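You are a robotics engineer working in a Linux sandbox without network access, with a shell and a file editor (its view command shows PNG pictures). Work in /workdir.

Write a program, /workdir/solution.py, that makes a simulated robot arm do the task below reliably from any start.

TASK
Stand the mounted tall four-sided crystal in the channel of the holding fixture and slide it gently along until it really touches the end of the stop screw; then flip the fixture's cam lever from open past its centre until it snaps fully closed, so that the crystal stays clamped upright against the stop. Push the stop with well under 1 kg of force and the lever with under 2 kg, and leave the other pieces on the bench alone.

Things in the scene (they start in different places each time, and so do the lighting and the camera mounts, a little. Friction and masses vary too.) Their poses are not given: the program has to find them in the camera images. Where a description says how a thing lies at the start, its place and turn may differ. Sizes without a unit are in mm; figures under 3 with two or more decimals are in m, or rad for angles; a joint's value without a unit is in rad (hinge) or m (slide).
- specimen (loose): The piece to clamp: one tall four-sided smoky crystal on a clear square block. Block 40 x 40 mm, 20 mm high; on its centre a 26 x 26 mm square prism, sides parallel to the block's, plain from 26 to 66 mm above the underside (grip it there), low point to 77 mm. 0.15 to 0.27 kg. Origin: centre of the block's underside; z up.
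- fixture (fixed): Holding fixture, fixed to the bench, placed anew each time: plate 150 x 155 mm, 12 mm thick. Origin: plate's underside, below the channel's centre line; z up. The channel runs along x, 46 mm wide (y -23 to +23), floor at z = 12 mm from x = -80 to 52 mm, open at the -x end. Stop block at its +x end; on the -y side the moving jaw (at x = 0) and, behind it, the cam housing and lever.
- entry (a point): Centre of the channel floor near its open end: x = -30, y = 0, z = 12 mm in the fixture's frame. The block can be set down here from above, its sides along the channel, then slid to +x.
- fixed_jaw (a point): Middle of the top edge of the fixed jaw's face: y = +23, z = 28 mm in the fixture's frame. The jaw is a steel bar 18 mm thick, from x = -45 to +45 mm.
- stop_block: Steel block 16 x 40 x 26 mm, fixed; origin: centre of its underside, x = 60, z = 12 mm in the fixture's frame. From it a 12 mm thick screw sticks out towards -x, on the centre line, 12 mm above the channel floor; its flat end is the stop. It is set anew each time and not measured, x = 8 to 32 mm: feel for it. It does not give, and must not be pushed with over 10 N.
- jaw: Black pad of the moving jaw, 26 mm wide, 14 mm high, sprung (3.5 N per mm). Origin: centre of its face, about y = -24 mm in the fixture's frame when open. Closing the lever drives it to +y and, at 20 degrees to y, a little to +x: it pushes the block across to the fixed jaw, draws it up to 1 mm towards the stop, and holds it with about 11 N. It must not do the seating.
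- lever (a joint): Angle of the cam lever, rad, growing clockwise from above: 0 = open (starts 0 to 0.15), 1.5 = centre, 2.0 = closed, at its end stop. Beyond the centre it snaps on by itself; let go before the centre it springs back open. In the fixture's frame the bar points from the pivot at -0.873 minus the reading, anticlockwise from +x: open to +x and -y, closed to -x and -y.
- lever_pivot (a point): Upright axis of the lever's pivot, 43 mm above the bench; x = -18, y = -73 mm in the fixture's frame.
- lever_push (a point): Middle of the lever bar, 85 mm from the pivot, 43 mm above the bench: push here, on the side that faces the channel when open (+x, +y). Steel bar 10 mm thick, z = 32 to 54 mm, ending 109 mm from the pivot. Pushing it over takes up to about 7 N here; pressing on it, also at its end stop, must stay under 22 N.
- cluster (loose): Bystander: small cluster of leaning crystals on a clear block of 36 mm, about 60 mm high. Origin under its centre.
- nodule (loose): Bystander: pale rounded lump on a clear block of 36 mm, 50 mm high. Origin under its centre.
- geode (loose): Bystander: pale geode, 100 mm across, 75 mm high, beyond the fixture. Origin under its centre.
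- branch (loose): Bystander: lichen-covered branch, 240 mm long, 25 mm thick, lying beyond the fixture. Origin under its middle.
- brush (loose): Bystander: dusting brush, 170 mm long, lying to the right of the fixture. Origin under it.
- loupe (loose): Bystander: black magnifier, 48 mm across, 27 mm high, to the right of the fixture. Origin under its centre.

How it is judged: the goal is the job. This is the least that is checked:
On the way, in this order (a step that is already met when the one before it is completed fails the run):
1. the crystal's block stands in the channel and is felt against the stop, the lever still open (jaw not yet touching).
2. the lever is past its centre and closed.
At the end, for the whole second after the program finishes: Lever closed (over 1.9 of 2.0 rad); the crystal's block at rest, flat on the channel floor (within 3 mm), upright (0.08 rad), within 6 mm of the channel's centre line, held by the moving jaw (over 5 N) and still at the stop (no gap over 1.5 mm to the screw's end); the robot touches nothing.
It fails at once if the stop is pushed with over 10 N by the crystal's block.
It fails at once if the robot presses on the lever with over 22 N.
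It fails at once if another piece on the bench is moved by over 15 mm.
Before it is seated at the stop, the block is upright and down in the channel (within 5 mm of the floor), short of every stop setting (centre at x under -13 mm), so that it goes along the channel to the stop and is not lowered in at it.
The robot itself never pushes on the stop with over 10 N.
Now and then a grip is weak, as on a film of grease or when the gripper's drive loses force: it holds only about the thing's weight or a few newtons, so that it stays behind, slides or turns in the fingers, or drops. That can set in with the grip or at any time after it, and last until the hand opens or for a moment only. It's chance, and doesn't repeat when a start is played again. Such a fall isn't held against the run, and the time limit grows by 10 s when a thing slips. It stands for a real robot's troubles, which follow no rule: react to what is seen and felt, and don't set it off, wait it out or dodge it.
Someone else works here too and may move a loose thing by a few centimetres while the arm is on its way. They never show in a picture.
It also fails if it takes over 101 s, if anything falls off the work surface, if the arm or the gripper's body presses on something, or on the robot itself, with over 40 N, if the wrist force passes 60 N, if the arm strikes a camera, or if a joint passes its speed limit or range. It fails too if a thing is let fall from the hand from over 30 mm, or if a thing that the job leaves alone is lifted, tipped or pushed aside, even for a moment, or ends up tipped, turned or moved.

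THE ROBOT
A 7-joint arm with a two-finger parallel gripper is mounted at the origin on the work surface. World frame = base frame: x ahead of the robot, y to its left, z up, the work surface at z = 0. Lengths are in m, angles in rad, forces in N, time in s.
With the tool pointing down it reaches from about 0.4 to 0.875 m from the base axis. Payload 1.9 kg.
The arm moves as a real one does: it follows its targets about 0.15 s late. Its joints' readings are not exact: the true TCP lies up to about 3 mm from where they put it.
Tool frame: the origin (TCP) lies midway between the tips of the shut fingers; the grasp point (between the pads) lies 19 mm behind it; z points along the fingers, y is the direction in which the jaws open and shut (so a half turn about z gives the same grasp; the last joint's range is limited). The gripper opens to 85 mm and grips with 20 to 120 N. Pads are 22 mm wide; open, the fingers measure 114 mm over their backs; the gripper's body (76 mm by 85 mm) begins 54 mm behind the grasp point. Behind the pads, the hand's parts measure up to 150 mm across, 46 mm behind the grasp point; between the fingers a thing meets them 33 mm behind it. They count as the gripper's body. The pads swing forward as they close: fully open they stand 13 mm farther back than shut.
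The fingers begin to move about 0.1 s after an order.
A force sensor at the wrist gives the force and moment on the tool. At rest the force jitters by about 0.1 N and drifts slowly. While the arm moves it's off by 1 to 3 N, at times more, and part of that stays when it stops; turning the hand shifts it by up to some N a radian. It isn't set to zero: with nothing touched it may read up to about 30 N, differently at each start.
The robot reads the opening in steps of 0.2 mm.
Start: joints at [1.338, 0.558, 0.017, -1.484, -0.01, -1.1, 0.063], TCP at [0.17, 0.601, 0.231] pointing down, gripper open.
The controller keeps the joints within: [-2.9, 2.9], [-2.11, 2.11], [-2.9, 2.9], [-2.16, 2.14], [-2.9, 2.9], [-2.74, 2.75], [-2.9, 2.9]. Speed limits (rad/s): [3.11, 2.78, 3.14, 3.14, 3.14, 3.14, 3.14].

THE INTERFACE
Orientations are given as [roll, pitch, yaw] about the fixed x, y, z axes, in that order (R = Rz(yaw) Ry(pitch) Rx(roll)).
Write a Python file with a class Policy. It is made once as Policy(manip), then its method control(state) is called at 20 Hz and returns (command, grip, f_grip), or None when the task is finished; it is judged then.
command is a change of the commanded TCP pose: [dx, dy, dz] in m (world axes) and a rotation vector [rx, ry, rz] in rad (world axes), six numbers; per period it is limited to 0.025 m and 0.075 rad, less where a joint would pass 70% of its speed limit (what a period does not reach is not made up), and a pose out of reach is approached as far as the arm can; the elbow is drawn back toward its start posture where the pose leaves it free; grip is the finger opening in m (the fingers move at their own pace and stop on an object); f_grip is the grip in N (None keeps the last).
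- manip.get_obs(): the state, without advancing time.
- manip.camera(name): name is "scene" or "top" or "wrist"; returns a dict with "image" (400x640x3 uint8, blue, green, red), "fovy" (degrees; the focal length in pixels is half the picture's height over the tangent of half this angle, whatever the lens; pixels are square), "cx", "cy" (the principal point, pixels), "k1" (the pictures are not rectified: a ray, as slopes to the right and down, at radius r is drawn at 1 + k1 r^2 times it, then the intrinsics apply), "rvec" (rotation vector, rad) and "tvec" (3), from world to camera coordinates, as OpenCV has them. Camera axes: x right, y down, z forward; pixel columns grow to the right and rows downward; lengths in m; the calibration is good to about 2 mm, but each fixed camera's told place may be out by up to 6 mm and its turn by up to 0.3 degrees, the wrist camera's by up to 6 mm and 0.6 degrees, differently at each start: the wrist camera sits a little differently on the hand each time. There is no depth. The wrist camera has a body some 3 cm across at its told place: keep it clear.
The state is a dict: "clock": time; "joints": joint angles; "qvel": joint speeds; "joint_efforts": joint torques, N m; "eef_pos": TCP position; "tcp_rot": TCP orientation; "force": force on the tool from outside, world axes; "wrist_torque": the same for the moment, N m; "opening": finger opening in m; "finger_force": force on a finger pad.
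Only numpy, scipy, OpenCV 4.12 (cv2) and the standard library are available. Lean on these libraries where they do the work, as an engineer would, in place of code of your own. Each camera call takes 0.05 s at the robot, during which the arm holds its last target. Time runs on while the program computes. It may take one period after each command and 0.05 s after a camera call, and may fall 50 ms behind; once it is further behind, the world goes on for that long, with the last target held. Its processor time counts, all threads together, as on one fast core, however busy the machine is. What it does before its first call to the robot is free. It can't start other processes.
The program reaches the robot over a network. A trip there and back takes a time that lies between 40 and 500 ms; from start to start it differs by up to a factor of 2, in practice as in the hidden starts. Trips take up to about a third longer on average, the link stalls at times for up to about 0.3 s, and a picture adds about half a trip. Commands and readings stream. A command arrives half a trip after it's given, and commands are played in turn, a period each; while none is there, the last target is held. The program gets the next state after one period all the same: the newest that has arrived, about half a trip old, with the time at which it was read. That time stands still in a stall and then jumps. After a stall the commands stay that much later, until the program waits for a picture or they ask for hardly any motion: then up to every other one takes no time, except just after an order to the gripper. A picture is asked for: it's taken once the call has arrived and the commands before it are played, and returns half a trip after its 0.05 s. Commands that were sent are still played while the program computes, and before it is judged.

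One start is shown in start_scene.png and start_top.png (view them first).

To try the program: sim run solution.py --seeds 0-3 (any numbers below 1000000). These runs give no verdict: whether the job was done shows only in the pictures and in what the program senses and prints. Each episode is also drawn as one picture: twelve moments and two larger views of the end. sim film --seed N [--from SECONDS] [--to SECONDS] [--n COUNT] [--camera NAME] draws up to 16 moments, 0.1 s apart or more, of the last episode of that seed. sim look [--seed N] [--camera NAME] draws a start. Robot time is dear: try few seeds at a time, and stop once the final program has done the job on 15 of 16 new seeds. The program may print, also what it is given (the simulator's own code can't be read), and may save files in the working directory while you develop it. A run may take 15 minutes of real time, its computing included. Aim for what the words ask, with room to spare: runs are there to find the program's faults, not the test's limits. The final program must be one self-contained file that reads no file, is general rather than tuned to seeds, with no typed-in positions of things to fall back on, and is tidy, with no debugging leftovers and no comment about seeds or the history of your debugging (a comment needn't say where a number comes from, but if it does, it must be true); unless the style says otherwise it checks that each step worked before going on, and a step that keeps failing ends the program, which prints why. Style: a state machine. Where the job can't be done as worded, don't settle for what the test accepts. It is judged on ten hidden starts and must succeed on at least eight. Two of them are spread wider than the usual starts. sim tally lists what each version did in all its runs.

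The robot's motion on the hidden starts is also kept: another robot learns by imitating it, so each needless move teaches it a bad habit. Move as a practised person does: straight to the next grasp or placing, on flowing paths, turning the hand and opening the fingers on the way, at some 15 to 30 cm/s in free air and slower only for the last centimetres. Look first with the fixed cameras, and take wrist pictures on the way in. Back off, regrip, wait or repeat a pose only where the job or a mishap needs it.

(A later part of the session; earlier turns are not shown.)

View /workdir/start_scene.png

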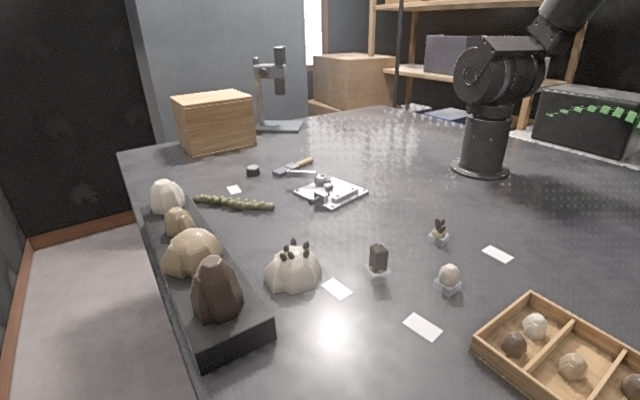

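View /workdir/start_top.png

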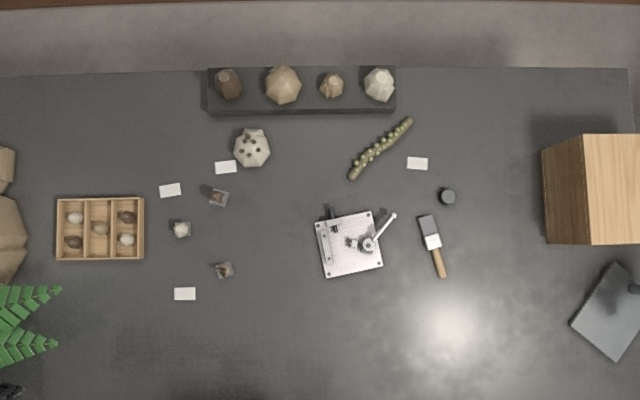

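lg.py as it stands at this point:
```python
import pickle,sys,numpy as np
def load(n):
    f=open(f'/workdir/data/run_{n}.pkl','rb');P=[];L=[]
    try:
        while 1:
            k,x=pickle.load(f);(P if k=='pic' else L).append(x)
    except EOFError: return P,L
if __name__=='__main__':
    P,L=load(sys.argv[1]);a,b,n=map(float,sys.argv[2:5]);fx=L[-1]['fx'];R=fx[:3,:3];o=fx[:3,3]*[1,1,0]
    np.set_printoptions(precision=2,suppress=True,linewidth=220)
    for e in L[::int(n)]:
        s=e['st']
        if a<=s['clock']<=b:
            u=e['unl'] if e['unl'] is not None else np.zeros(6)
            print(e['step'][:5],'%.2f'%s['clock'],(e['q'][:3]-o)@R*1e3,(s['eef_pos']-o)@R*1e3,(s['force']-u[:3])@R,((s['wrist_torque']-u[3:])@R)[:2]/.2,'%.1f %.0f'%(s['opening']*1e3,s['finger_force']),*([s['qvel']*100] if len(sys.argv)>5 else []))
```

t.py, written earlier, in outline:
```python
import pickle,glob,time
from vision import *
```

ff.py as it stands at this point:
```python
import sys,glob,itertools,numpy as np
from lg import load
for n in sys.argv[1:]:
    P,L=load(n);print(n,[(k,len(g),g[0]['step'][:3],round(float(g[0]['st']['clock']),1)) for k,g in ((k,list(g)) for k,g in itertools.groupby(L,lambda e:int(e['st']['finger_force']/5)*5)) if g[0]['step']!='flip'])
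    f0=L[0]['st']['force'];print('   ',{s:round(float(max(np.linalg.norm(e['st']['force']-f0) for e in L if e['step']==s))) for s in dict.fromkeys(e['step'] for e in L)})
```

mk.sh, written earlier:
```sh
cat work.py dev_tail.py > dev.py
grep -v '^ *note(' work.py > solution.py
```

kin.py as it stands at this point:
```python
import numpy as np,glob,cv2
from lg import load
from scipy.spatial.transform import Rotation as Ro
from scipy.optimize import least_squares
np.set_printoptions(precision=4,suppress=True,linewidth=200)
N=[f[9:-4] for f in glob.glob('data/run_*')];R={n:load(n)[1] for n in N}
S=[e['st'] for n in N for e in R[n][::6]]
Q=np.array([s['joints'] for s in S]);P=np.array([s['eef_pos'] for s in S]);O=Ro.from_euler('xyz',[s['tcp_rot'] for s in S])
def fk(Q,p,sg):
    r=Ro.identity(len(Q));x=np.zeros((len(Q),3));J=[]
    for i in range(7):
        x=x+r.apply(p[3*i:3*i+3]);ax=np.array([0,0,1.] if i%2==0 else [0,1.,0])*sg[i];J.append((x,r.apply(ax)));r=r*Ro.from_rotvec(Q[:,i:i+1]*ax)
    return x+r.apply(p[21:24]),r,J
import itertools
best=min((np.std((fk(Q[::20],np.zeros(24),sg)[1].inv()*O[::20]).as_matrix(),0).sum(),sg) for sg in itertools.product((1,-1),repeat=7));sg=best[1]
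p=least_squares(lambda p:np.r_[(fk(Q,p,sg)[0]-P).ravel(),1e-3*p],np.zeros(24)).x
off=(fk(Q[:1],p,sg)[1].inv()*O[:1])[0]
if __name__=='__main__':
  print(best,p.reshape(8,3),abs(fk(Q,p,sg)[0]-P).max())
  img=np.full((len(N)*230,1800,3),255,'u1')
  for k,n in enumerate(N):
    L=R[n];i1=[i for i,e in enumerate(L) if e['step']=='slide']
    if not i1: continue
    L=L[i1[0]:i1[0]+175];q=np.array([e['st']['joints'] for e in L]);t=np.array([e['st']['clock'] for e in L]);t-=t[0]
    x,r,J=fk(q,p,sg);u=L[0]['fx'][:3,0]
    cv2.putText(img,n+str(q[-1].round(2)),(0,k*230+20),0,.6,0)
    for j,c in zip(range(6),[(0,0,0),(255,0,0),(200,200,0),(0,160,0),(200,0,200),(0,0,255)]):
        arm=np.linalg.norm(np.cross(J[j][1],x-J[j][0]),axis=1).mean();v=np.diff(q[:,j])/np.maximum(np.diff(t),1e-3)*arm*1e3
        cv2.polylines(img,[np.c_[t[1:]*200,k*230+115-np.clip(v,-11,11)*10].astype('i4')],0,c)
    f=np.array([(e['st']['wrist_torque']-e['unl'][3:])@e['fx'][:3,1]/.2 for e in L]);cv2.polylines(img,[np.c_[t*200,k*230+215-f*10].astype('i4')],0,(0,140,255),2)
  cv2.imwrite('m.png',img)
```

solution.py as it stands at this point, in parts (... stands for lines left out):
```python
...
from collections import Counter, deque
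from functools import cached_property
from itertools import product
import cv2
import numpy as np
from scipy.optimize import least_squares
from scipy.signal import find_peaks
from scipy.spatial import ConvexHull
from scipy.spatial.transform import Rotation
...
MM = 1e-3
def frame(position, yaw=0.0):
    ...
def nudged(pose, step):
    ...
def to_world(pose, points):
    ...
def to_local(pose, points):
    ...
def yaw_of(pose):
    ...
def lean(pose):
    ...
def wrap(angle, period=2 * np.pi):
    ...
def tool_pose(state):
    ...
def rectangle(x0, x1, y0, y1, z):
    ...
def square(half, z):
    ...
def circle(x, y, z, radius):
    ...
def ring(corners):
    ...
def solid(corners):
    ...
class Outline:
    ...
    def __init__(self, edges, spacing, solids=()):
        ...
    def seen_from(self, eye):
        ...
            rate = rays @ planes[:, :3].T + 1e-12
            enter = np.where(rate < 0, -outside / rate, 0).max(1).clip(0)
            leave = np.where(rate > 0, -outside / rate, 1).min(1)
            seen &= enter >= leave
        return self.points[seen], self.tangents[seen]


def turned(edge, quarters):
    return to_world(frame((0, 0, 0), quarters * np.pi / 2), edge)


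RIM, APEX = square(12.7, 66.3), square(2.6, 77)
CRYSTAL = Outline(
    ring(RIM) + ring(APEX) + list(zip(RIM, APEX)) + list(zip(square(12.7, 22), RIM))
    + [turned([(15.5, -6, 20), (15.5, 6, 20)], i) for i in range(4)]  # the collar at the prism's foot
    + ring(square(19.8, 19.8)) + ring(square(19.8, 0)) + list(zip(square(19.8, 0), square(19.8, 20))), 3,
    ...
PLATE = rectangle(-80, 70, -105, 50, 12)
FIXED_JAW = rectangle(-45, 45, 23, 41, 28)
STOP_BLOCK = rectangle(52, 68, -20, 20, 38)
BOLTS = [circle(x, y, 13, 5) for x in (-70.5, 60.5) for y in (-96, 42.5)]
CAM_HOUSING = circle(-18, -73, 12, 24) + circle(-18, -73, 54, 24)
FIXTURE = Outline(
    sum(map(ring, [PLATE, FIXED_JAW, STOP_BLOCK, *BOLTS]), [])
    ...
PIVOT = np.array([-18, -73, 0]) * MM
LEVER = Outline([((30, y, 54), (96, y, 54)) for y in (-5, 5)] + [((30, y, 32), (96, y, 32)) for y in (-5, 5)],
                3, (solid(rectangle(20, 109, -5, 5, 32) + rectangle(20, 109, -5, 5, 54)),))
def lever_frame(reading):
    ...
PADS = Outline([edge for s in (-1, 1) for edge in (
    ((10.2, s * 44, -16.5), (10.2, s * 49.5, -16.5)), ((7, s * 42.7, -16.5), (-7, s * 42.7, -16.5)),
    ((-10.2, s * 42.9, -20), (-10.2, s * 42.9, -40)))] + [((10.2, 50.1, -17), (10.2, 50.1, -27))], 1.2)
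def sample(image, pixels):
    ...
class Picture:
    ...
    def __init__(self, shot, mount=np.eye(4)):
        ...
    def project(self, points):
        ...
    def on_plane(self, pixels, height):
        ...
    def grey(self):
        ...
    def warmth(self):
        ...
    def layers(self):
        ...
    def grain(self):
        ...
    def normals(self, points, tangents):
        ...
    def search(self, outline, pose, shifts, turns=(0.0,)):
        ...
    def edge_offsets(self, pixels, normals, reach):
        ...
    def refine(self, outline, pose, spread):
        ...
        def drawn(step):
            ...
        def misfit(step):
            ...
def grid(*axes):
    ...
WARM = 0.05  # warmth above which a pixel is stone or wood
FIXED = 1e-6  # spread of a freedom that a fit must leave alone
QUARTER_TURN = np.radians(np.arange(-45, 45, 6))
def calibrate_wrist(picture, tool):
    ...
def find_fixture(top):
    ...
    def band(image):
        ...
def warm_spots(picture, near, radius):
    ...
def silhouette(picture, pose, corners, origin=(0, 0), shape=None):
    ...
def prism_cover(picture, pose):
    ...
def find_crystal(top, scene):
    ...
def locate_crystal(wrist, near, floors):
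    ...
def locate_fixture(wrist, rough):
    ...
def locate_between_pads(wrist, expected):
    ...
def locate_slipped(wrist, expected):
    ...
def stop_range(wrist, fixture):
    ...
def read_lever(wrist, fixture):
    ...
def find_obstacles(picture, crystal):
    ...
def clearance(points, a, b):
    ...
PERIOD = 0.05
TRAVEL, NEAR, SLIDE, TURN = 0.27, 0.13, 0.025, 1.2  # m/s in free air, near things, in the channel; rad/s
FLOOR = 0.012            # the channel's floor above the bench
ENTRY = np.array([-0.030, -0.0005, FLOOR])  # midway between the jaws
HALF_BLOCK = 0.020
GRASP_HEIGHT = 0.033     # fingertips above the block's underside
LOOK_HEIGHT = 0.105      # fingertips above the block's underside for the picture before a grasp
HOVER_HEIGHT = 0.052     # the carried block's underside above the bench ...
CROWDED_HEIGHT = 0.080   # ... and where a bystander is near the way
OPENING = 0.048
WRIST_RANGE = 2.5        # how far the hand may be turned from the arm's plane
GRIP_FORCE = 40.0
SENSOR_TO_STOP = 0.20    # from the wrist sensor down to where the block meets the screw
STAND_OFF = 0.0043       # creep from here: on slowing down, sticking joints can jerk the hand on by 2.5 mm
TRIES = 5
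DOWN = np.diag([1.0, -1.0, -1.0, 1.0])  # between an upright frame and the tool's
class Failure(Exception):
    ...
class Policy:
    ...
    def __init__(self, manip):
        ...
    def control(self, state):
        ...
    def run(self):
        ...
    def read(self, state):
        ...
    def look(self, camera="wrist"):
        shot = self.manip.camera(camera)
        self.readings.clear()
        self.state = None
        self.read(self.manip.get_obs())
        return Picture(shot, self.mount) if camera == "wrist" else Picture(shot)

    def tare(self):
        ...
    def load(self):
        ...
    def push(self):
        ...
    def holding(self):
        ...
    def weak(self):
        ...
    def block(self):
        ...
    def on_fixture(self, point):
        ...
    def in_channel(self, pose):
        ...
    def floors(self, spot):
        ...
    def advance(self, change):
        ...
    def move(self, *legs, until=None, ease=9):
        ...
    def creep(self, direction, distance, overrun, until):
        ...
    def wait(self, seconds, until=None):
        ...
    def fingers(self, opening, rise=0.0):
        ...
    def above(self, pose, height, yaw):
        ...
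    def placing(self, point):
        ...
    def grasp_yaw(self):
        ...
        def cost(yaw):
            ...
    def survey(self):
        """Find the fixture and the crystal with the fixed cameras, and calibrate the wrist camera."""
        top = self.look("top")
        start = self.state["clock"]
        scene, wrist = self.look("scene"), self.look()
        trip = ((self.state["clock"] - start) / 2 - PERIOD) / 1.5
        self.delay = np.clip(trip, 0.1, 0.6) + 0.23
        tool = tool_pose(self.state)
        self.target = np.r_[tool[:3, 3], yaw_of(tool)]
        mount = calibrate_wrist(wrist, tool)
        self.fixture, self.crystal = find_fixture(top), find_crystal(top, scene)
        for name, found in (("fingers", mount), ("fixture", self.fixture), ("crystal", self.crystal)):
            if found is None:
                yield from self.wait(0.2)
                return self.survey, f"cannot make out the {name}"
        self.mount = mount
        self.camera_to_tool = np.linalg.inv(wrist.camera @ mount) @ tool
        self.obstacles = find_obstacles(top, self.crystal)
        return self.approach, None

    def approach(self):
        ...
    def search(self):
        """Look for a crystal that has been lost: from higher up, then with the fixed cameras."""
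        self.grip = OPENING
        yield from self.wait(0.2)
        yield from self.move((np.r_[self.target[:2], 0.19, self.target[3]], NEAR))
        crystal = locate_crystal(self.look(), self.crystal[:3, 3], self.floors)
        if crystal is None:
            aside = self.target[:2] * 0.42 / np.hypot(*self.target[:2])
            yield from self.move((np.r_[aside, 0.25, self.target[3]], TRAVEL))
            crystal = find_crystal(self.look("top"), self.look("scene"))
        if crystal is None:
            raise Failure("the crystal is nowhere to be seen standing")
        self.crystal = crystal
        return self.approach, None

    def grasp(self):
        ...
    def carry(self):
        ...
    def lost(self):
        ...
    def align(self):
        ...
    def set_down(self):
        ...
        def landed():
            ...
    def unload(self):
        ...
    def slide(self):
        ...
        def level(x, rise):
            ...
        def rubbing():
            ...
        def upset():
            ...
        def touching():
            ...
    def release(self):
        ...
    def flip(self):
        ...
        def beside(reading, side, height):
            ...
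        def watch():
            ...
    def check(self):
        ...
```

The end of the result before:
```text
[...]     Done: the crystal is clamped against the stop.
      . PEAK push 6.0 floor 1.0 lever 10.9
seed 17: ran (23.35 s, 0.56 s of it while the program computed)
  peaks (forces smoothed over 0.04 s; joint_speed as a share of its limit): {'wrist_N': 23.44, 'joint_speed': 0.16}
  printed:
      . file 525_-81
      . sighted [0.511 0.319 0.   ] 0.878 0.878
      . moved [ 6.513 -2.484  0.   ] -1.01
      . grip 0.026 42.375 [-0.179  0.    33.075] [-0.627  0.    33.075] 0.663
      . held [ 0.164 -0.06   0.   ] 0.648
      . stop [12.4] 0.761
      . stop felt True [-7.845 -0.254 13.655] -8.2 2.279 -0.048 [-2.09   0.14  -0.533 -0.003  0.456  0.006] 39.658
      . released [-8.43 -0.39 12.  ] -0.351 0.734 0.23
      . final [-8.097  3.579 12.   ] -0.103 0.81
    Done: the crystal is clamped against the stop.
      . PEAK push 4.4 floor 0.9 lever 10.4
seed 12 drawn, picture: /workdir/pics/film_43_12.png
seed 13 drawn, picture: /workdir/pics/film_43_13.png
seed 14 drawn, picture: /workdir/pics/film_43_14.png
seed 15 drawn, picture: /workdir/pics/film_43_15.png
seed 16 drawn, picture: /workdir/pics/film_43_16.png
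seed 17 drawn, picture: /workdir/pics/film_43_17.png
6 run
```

```bash
cd /workdir; cat > rv.py <<'E'
import sys
from dev import *
from lg import load
import t
def frames(n):
    P,L=load(n);m=L[-1]['mount'];T=np.array([e['st']['clock'] for e in L])
    for p in P[3:]:
        i=np.searchsorted(T,p['st']['clock']-1e-6)
        yield Picture(p,m),L[max(i-2,0)],L[min(i,len(L)-1)]
if __name__=='__main__':
  A=[]
  for n in sys.argv[1:]:
    for w,e,e2 in frames(n):
        if e['step'] not in('release','carry','align') : continue
        fx=e2['fx'];im=w.image.astype('u1');z=5
        c=w.project(to_world(fx,[e2['stop'][0]-.008,0,.03]))-[55,45]
        im=cv2.warpAffine(im,np.array([[z,0,-c[0]*z],[0,z,-c[1]*z]]),(110*z,130*z),flags=cv2.INTER_CUBIC)
        a=np.linspace(-1.5,1.5,9)
        for q in (w.project(to_world(fx,np.c_[0*a+e2['stop'][0],.006*np.sin(a),.024+.006*np.cos(a)]))-c)*z: cv2.circle(im,tuple(q.round().astype(int)),2,(0,255,0),-1)
        if e['step']=='release':
            f2=locate_fixture(w,fx);print(to_local(fx,f2[:3,3])*1e3,stop_range(w,f2),stop_range(w,fx))
            pose,_=w.search(CRYSTAL,fx@frame((e2['stop'][0]-.02,0,.012)),grid((9.6,.8),(4.8,.8)));pose,s=w.refine(CRYSTAL,pose,(.002,.002,FIXED,FIXED,FIXED,.05))
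            pts,_=CRYSTAL.seen_from(to_local(pose,w.eye))
            for q in (w.project(to_world(pose,pts))-c)*z: cv2.circle(im,tuple(q.round().astype(int)),1,(0,0,255),-1)
        cv2.putText(im,n+' '+e['step'],(5,20),0,.6,(0,255,255));A.append(im)
  A=A[:12];A+=[A[0]*0]*(-len(A)%4)
  cv2.imwrite('m.png',np.vstack([np.hstack(A[i:i+4]) for i in range(0,len(A),4)]))
E
python3 rv.py 577_-71 631_4; python3 ff.py 577_-71 631_4; python3 lg.py 631_4 9 19 6
```

View /workdir/m.png

```text
  . fixture [ 0.57 -0.07  0.  ] [ 0.57 -0.07 -0.  ] 0.554
  . stop [15.6] 0.522
  . stop [15.3] 0.515
[-0.19  0.1   0.6 ] (np.float64(0.014999999999999966), np.float64(0.014999999999999966)) (np.float64(0.014699999999999968), np.float64(0.014699999999999968))
  . fixture [ 0.57 -0.07  0.  ] [ 0.57 -0.07 -0.  ] 0.638
  . stop [15.8] 0.427
  . stop [14.9] 0.424
[-0.81  0.15  0.14] (np.float64(0.015199999999999965), np.float64(0.015199999999999965)) (np.float64(0.014299999999999969), np.float64(0.014299999999999969))
  . fixture [ 0.57 -0.07  0.  ] [ 0.57 -0.07 -0.  ] 0.623
  . stop [15.7] 0.433
  . stop [14.9] 0.425
[-0.72  0.13  0.24] (np.float64(0.015099999999999966), np.float64(0.015099999999999966)) (np.float64(0.014299999999999969), np.float64(0.014299999999999969))
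  . fixture [ 0.57 -0.07  0.  ] [ 0.57 -0.07 -0.  ] 0.687
  . stop [15.9] 0.391
  . stop [14.9] 0.385
[-0.91  0.12  0.16] (np.float64(0.015299999999999965), np.float64(0.015299999999999965)) (np.float64(0.014299999999999969), np.float64(0.014299999999999969))
  . fixture [ 0.57 -0.07  0.  ] [ 0.57 -0.07 -0.  ] 0.657
  . stop [16.] 0.437
  . stop [15.1] 0.433
[-0.87  0.17  0.12] (np.float64(0.015399999999999966), np.float64(0.015399999999999966)) (np.float64(0.014499999999999968), np.float64(0.014499999999999968))
  . fixture [ 0.63  0.   -0.  ] [ 0.63  0.   -0.  ] 0.626
  . stop [30.5] 0.343
  . stop [29.7] 0.343
[-0.65 -0.04  0.54] (np.float64(0.029899999999999913), np.float64(0.029899999999999913)) (np.float64(0.029099999999999918), np.float64(0.029099999999999918))
  . fixture [ 0.63  0.   -0.  ] [ 0.63  0.   -0.  ] 0.635
  . stop [30.8] 0.34
  . stop [29.7] 0.344
[-0.75 -0.14  1.07] (np.float64(0.03019999999999991), np.float64(0.03019999999999991)) (np.float64(0.029099999999999918), np.float64(0.029099999999999918))
  . fixture [ 0.63  0.   -0.  ] [ 0.63  0.   -0.  ] 0.657
  . stop [30.6] 0.342
  . stop [29.7] 0.351
[-0.64 -0.03  0.97] (np.float64(0.029999999999999912), np.float64(0.029999999999999912)) (np.float64(0.029099999999999918), np.float64(0.029099999999999918))
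577_-71 [(0, 74, 'app', 0.0), (40, 44, 'car', 7.2), (45, 56, 'set', 10.2), (0, 17, 'gra', 13.5), (40, 12, 'unl', 15.2), (35, 151, 'unl', 15.7), (0, 17, 'gra', 24.1), (40, 11, 'unl', 25.6), (35, 173, 'unl', 26.1), (0, 14, 'gra', 35.5), (40, 9, 'unl', 36.8), (35, 153, 'unl', 37.3), (0, 17, 'gra', 45.5), (40, 15, 'unl', 47.0), (25, 1, 'sli', 47.8), (15, 2, 'rel', 47.8), (40, 1, 'rel', 47.9), (35, 4, 'rel', 48.0)]
    {'approach': 4, 'grasp': 19, 'carry': 21, 'set_down': 3, 'release': 16, 'unload': 16, 'slide': 4, '': 2}
631_4 [(0, 85, 'app', 0.0), (35, 231, 'car', 6.5), (0, 17, 'gra', 18.9), (40, 144, 'unl', 20.1), (0, 17, 'gra', 27.7), (40, 6, 'unl', 29.0), (35, 141, 'unl', 29.3)]
    {'approach': 3, 'grasp': 5, 'carry': 3, 'slide': 3, 'release': 5, 'unload': 6, 'flip': 10, 'check': 1, '': 1}
slide 9.30 [-26.    -0.5   49.46] [-24.61  -0.49  65.31] [ 0.69  0.97 -0.22] [ 0.1  -0.35] 25.5 39
slide 9.59 [-18.57  -0.5   49.03] [-27.13  -0.36  51.24] [ 0.12  0.52 -0.56] [0.16 0.03] 25.5 39
slide 9.91 [-11.09  -0.5   48.64] [-24.95  -0.16  47.27] [-1.07  0.93 -1.3 ] [0.09 0.18] 25.5 39
slide 10.21 [-3.62 -0.5  48.24] [-14.33  -0.28  48.44] [ 0.11  0.33 -0.78] [ 0.16 -0.04] 25.5 39
slide 10.49 [ 3.38 -0.5  47.85] [-6.79 -0.3  48.36] [ 0.39 -0.17 -0.58] [0.12 0.01] 25.5 39
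slide 10.80 [ 6.25 -0.5  47.48] [ 0.57 -0.31 48.1 ] [ 0.79  0.32 -0.42] [ 0.14 -0.04] 25.5 39
slide 11.08 [ 7.12 -0.5  47.35] [ 5.1  -0.31 47.64] [ 0.46  0.46 -0.09] [0.11 0.02] 25.5 39
slide 11.40 [ 7.45 -0.5  47.35] [ 7.1  -0.31 47.29] [ 0.5   0.39 -0.42] [ 0.1  -0.01] 25.5 39
slide 11.65 [ 7.68 -0.5  47.35] [ 7.77 -0.32 46.7 ] [ 0.69  0.37 -0.63] [0.12 0.  ] 25.5 39
slide 12.00 [ 8.01 -0.5  47.35] [ 8.66 -0.36 46.13] [ 0.4   0.31 -0.61] [ 0.08 -0.01] 25.5 39
slide 12.27 [ 8.35 -0.5  47.35] [ 9.54 -0.46 48.17] [ 0.48  0.67 -0.37] [0.11 0.11] 25.5 39
slide 12.60 [ 8.68 -0.5  47.35] [ 8.48 -0.33 47.51] [ 0.62  0.3  -0.21] [0.12 0.04] 25.5 39
slide 12.90 [ 9.02 -0.5  47.35] [ 8.73 -0.3  47.46] [ 0.67  0.48 -0.23] [ 0.09 -0.01] 25.5 39
slide 13.18 [ 9.36 -0.5  47.35] [ 9.02 -0.3  47.42] [ 0.29  0.75 -0.22] [0.1  0.07] 25.5 39
slide 13.49 [ 9.69 -0.5  47.35] [ 9.38 -0.29 47.43] [ 0.49  0.63 -0.24] [ 0.08 -0.03] 25.5 39
slide 13.80 [10.03 -0.5  47.35] [ 9.72 -0.29 47.4 ] [ 0.3   0.29 -0.37] [0.11 0.03] 25.5 39
slide 14.11 [10.36 -0.5  47.35] [10.11 -0.33 47.43] [ 0.57  0.57 -0.62] [0.09 0.03] 25.5 39
slide 14.40 [10.7  -0.5  47.35] [10.43 -0.33 47.41] [-0.02  0.52 -0.38] [0.16 0.66] 25.5 39
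slide 14.70 [11.04 -0.5  47.35] [10.8  -0.35 47.4 ] [-0.15  0.26  0.22] [0.13 0.76] 25.5 39
slide 15.00 [11.37 -0.5  47.35] [11.16 -0.34 47.36] [-0.27  0.15 -0.02] [0.15 0.8 ] 25.5 39
slide 15.30 [11.71 -0.5  47.35] [11.49 -0.33 47.32] [-0.2   0.25  0.18] [0.11 0.91] 25.5 39
slide 15.61 [11.82 -0.5  47.35] [11.78 -0.3  47.22] [-0.4   0.33  0.31] [0.13 0.89] 25.5 39
slide 15.89 [11.82 -0.5  47.35] [11.82 -0.24 47.2 ] [ 0.27  0.26 -0.46] [0.14 0.  ] 25.5 39
slide 16.07 [11.99 -0.5  47.35] [11.89 -0.24 47.29] [ 0.19  0.36 -0.3 ] [ 0.06 -0.03] 25.5 39
slide 16.50 [12.21 -0.5  47.35] [12.1  -0.31 47.5 ] [-0.07  0.22 -0.4 ] [0.37 0.58] 25.5 39
slide 16.79 [12.55 -0.5  47.35] [12.3  -0.36 47.38] [-0.43  0.34  0.16] [0.26 0.89] 25.5 39
slide 17.09 [12.88 -0.5  47.35] [12.35 -0.29 47.3 ] [ 0.61  0.24 -0.26] [ 0.11 -0.03] 25.5 39
slide 17.38 [13.22 -0.5  47.35] [12.3  -0.22 47.22] [ 0.46  0.45 -0.34] [0.14 0.04] 25.5 39
slide 17.69 [13.39 -0.5  47.35] [12.42 -0.21 47.17] [ 0.29  0.18 -0.07] [0.19 0.19] 25.5 39
slide 18.01 [13.39 -0.5  47.35] [12.32 -0.13 47.1 ] [ 0.3   0.26 -0.24] [ 0.17 -0.01] 25.5 39
relea 18.29 [13.39 -0.5  47.35] [12.4  -0.18 47.05] [ 0.35  0.1  -0.21] [0.13 0.07] 25.5 39
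```

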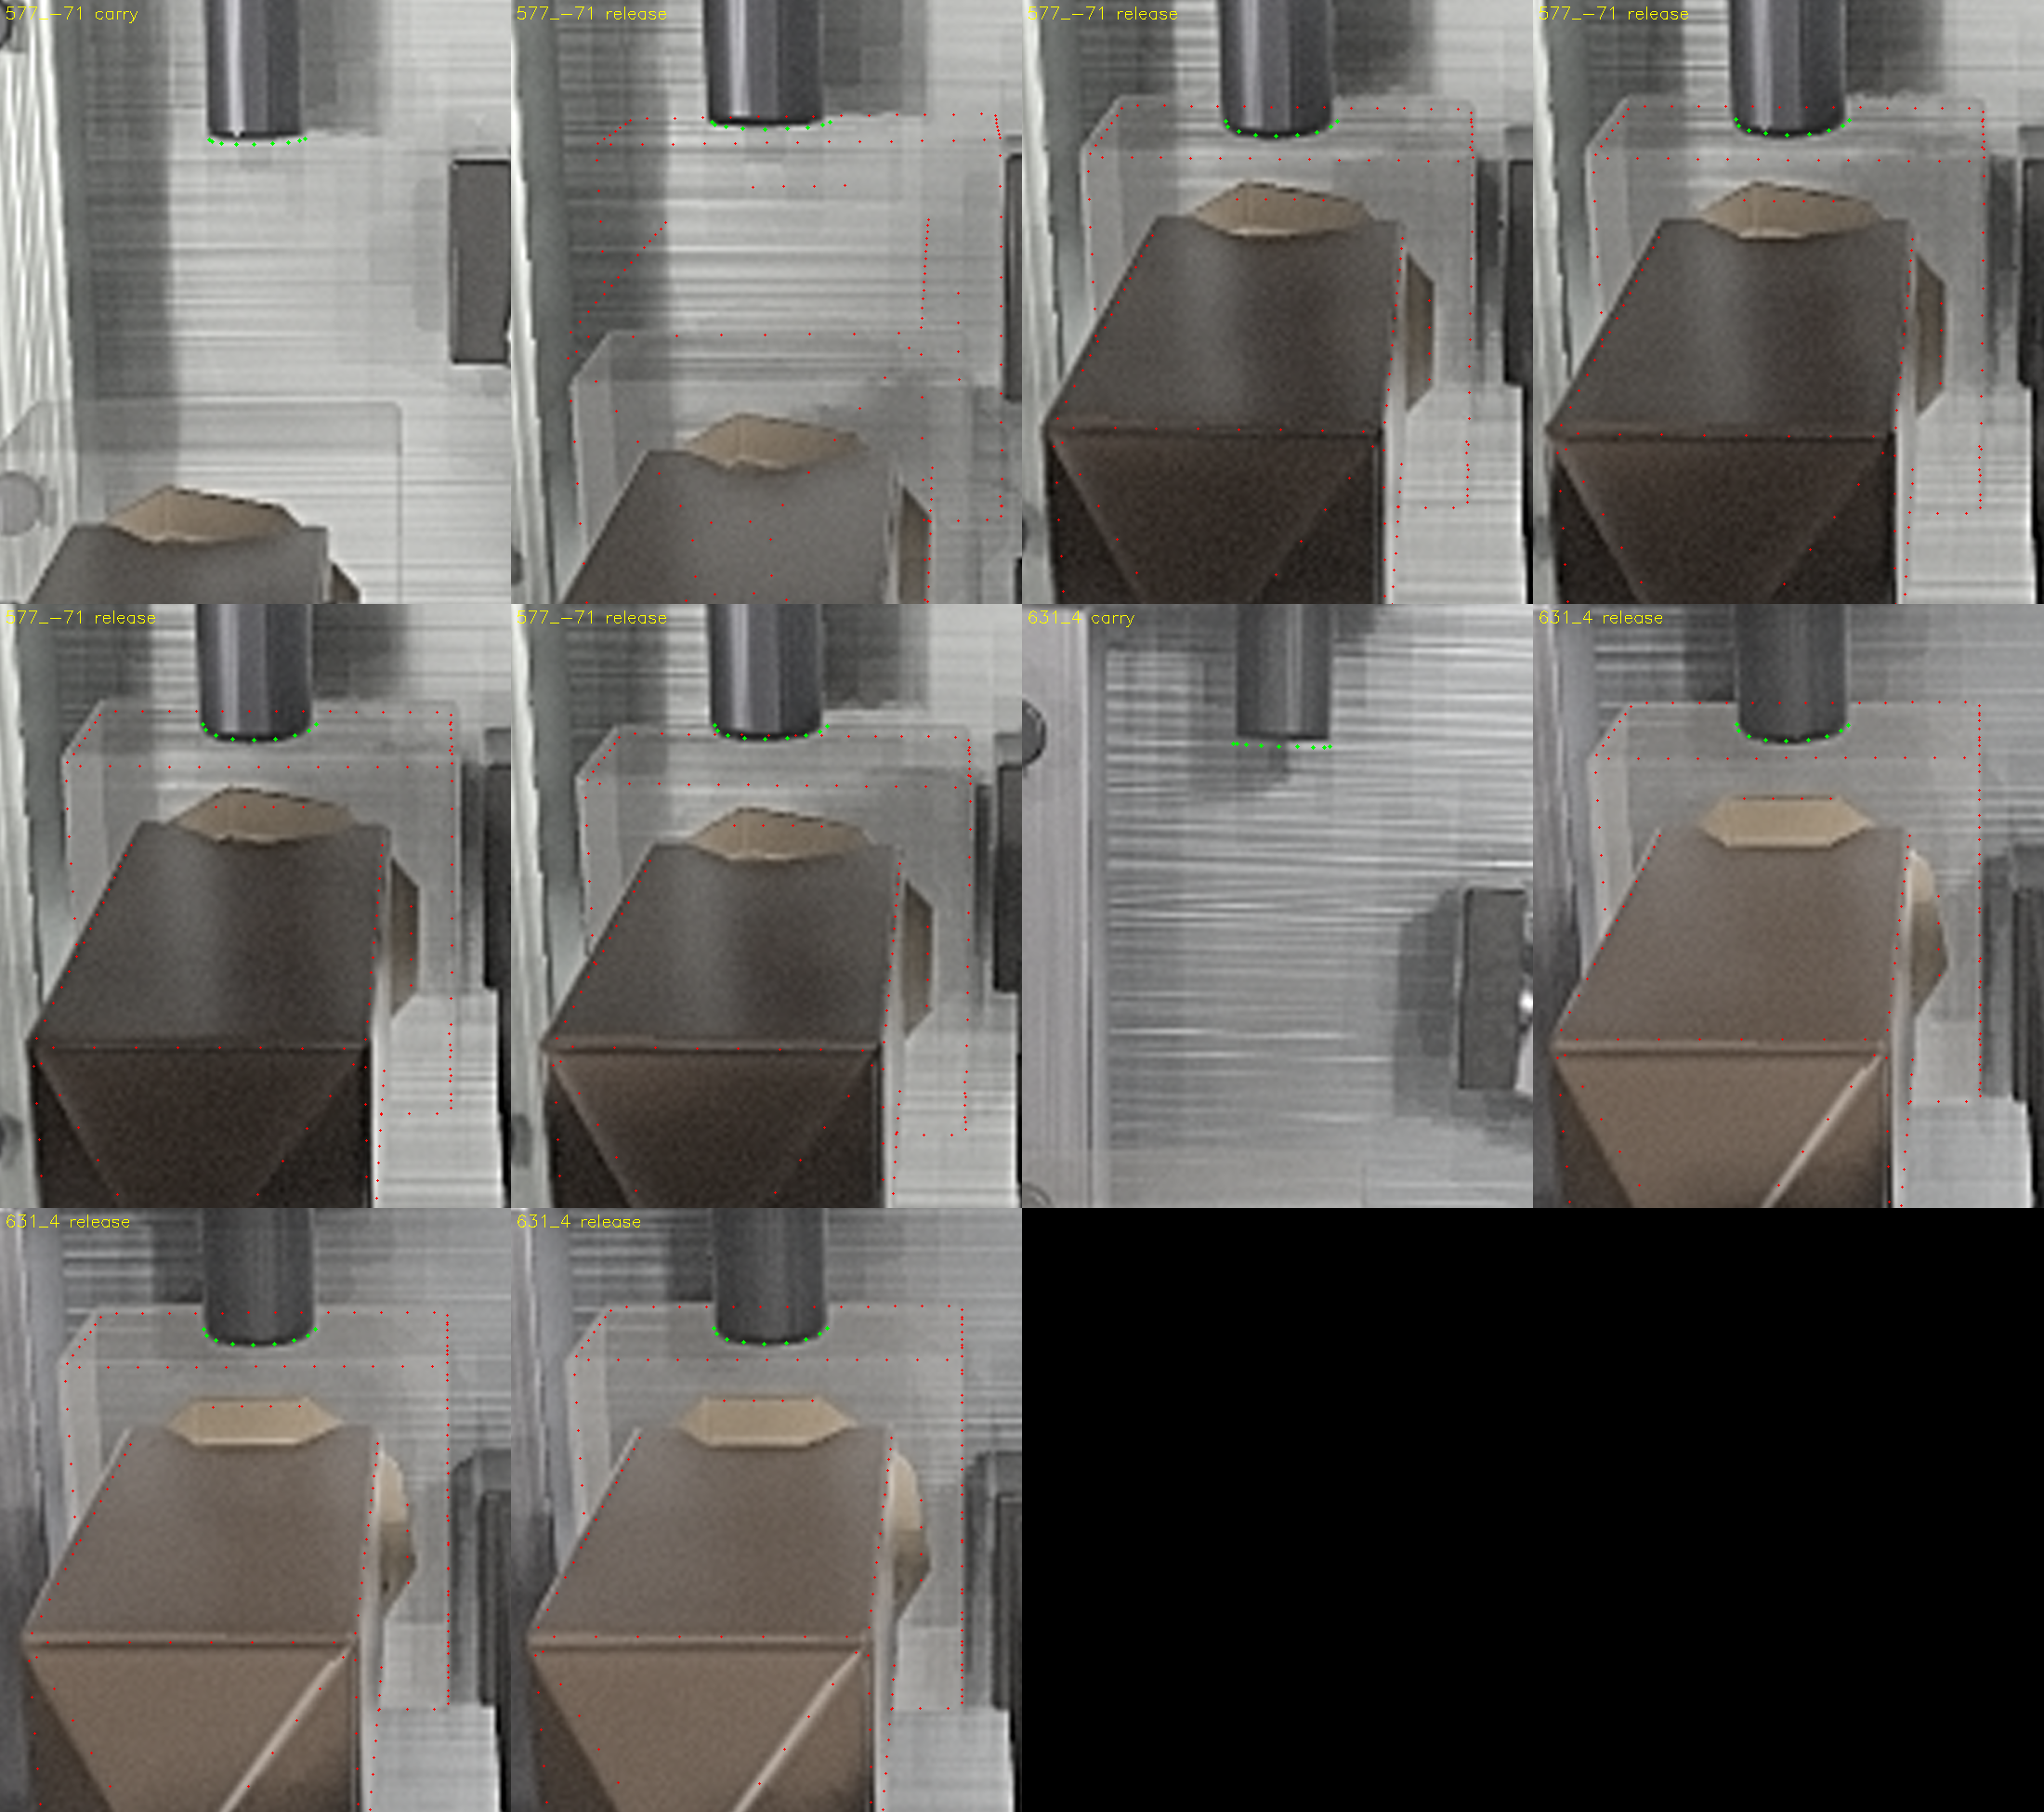

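```bash
cd /workdir; python3 - <<'E'
s=open('/workdir/work.py').read()
def rep(a,b,new):
    global s
    i=s.index(a);j=s.index(b,i);s=s[:i]+new+s[j:]
def sub(a,b):
    global s
    assert a in s,a
    s=s.replace(a,b)
rep("def turned(","RIM, APEX","")
rep("    + [turned([","    + ring(square(19.8, 19.8))","")
sub('''                yield from self.wait(0.2)
                self.tare()''','''                self.readings.clear()
                yield from self.wait(0.2)
                self.tare()''')
open('/workdir/work.py','w').write(s)
E
sh mk.sh; cat > t9.py <<'E'
import dev,glob
from rv import *
import rv
dev.note=lambda *a:0
for f in sorted(glob.glob('data/run_*')):
    n=f[9:-4];out=[]
    for w,e,e2 in frames(n):
        fx=e2['fx']
        if e['step']=='release':
            s=stop_range(w,fx);pose,_=w.search(CRYSTAL,fx@frame((e['q'][:3]-fx[:3,3])@fx[:3,:3]*[1,0,0]+[0,0,.012]),grid((9.6,.8),(4.8,.8)),np.radians((-3,0,3)));pose,su=w.refine(CRYSTAL,pose,(.002,.002,FIXED,FIXED,FIXED,.05))
            out.append('R gap %.2f (stop d %.1f w %.1f) y %.1f yaw %.1f s %.2f'%((s[0]-.02-to_local(fx,pose[:3,3])[0])*1e3,(s[0]-e2['stop'][0])*1e3,np.ptp(s)*1e3,to_local(fx,pose[:3,3])[1]*1e3,np.degrees(yaw_of(pose)-yaw_of(fx)),su))
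        if e['step'] in('grasp','carry') and e2['held'] is not None and e['grip']==0:
            tool=w.camera@e2['c2t'];h=frame((0,0,e2['held'][2,3]))@DOWN;h[0,3]=e2['held'][0,3];c,su=locate_between_pads(w,tool@h);out.append('%s x %.2f s %.2f'%(e['step'][0],to_local(tool,c[:3,3])[0]*1e3,su))
    print(n,' | '.join(out))
E
python3 t9.py
```

```text
461_-58 g x -0.56 s 0.62 | c x -0.85 s 0.49 | R gap 3.79 (stop d -0.8 w 0.0) y -0.1 yaw -1.2 s 0.46 | g x -2.44 s 0.58 | R gap 0.18 (stop d -0.6 w 0.0) y 0.1 yaw -0.3 s 0.59
472_52 g x -0.78 s 0.56 | c x 0.81 s 0.70 | R gap 22.21 (stop d -0.3 w 0.0) y -0.3 yaw 0.1 s 0.63 | g x -0.81 s 0.51 | R gap 0.82 (stop d -0.6 w 0.0) y -0.4 yaw -0.1 s 0.62
474_-15 g x -0.59 s 0.53 | c x -0.84 s 0.51 | R gap 0.04 (stop d -0.6 w 0.0) y -0.5 yaw -0.2 s 0.65
489_-57 g x -0.88 s 0.66 | c x -1.11 s 0.54 | R gap 0.08 (stop d -0.7 w 0.0) y -0.2 yaw -0.5 s 0.70
495_-3 g x -0.65 s 0.70 | c x -0.36 s 0.60 | R gap 0.77 (stop d 0.0 w 0.0) y 0.6 yaw -1.4 s 0.59
504_-127 g x -0.80 s 0.66 | c x -0.45 s 0.62 | R gap 0.59 (stop d -0.3 w 0.0) y -0.2 yaw 0.0 s 0.65
520_-1 g x -1.57 s 0.59 | c x -1.15 s 0.72 | R gap -0.44 (stop d -0.5 w 0.0) y -0.6 yaw 0.6 s 0.60
522_-8 g x 0.12 s 0.66 | c x 0.05 s 0.64 | R gap 0.17 (stop d -1.0 w 0.0) y -0.6 yaw -0.1 s 0.71
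525_-81 g x -0.68 s 0.68 | c x -0.40 s 0.66 | R gap 0.03 (stop d -0.3 w 0.0) y -0.4 yaw -0.3 s 0.72
538_-135 g x -0.87 s 0.57 | c x -0.81 s 0.59 | R gap -0.33 (stop d -1.2 w 0.0) y -0.9 yaw 0.9 s 0.59
542_22 g x -2.59 s 0.68 | c x -2.27 s 0.67 | R gap 0.02 (stop d -0.2 w 0.0) y -0.4 yaw 0.6 s 0.59
577_-71 g x -0.37 s 0.68 | c x -0.25 s 0.62 | R gap 25.44 (stop d -0.6 w 0.0) y -0.2 yaw 0.1 s 0.52 | g x -1.47 s 0.61 | R gap 0.83 (stop d -1.0 w 0.0) y -0.3 yaw -0.4 s 0.53 | g x -0.58 s 0.52 | R gap 0.87 (stop d -1.0 w 0.0) y -0.1 yaw -0.1 s 0.61 | g x -3.55 s 0.55 | R gap 1.10 (stop d -1.0 w 0.0) y -0.6 yaw 0.2 s 0.57 | g x -0.87 s 0.49 | R gap 3.39 (stop d -0.8 w 0.0) y -1.3 yaw -0.0 s 0.57
586_100 g x -0.36 s 0.66 | c x -0.03 s 0.65 | R gap 0.08 (stop d -0.1 w 0.0) y -0.3 yaw 0.2 s 0.83 | g x -0.67 s 0.68 | R gap 0.07 (stop d -0.1 w 0.0) y -0.0 yaw 0.2 s 0.77 | g x -1.50 s 0.58 | R gap 0.05 (stop d -0.2 w 0.0) y -1.1 yaw 0.7 s 0.79 | g x -0.83 s 0.59
602_-77 g x -0.80 s 0.61 | c x -0.79 s 0.52 | R gap 0.20 (stop d -0.3 w 0.0) y -0.1 yaw 1.0 s 0.62
605_-97 g x -0.35 s 0.74 | c x -0.13 s 0.66 | R gap 0.07 (stop d -0.7 w 0.0) y -0.2 yaw -1.0 s 0.64
615_-161 g x -0.87 s 0.69 | c x -0.59 s 0.60 | R gap 0.06 (stop d -0.7 w 0.0) y -0.2 yaw 0.1 s 0.63
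631_4 g x -0.56 s 0.66 | c x -0.82 s 0.66 | R gap 0.36 (stop d -0.8 w 0.0) y -0.2 yaw 0.0 s 0.62 | g x -1.44 s 0.56 | R gap 0.72 (stop d -0.8 w 0.0) y -0.4 yaw 0.3 s 0.59 | g x -0.59 s 0.49 | R gap -0.14 (stop d -0.8 w 0.0) y -0.5 yaw 0.2 s 0.64
```

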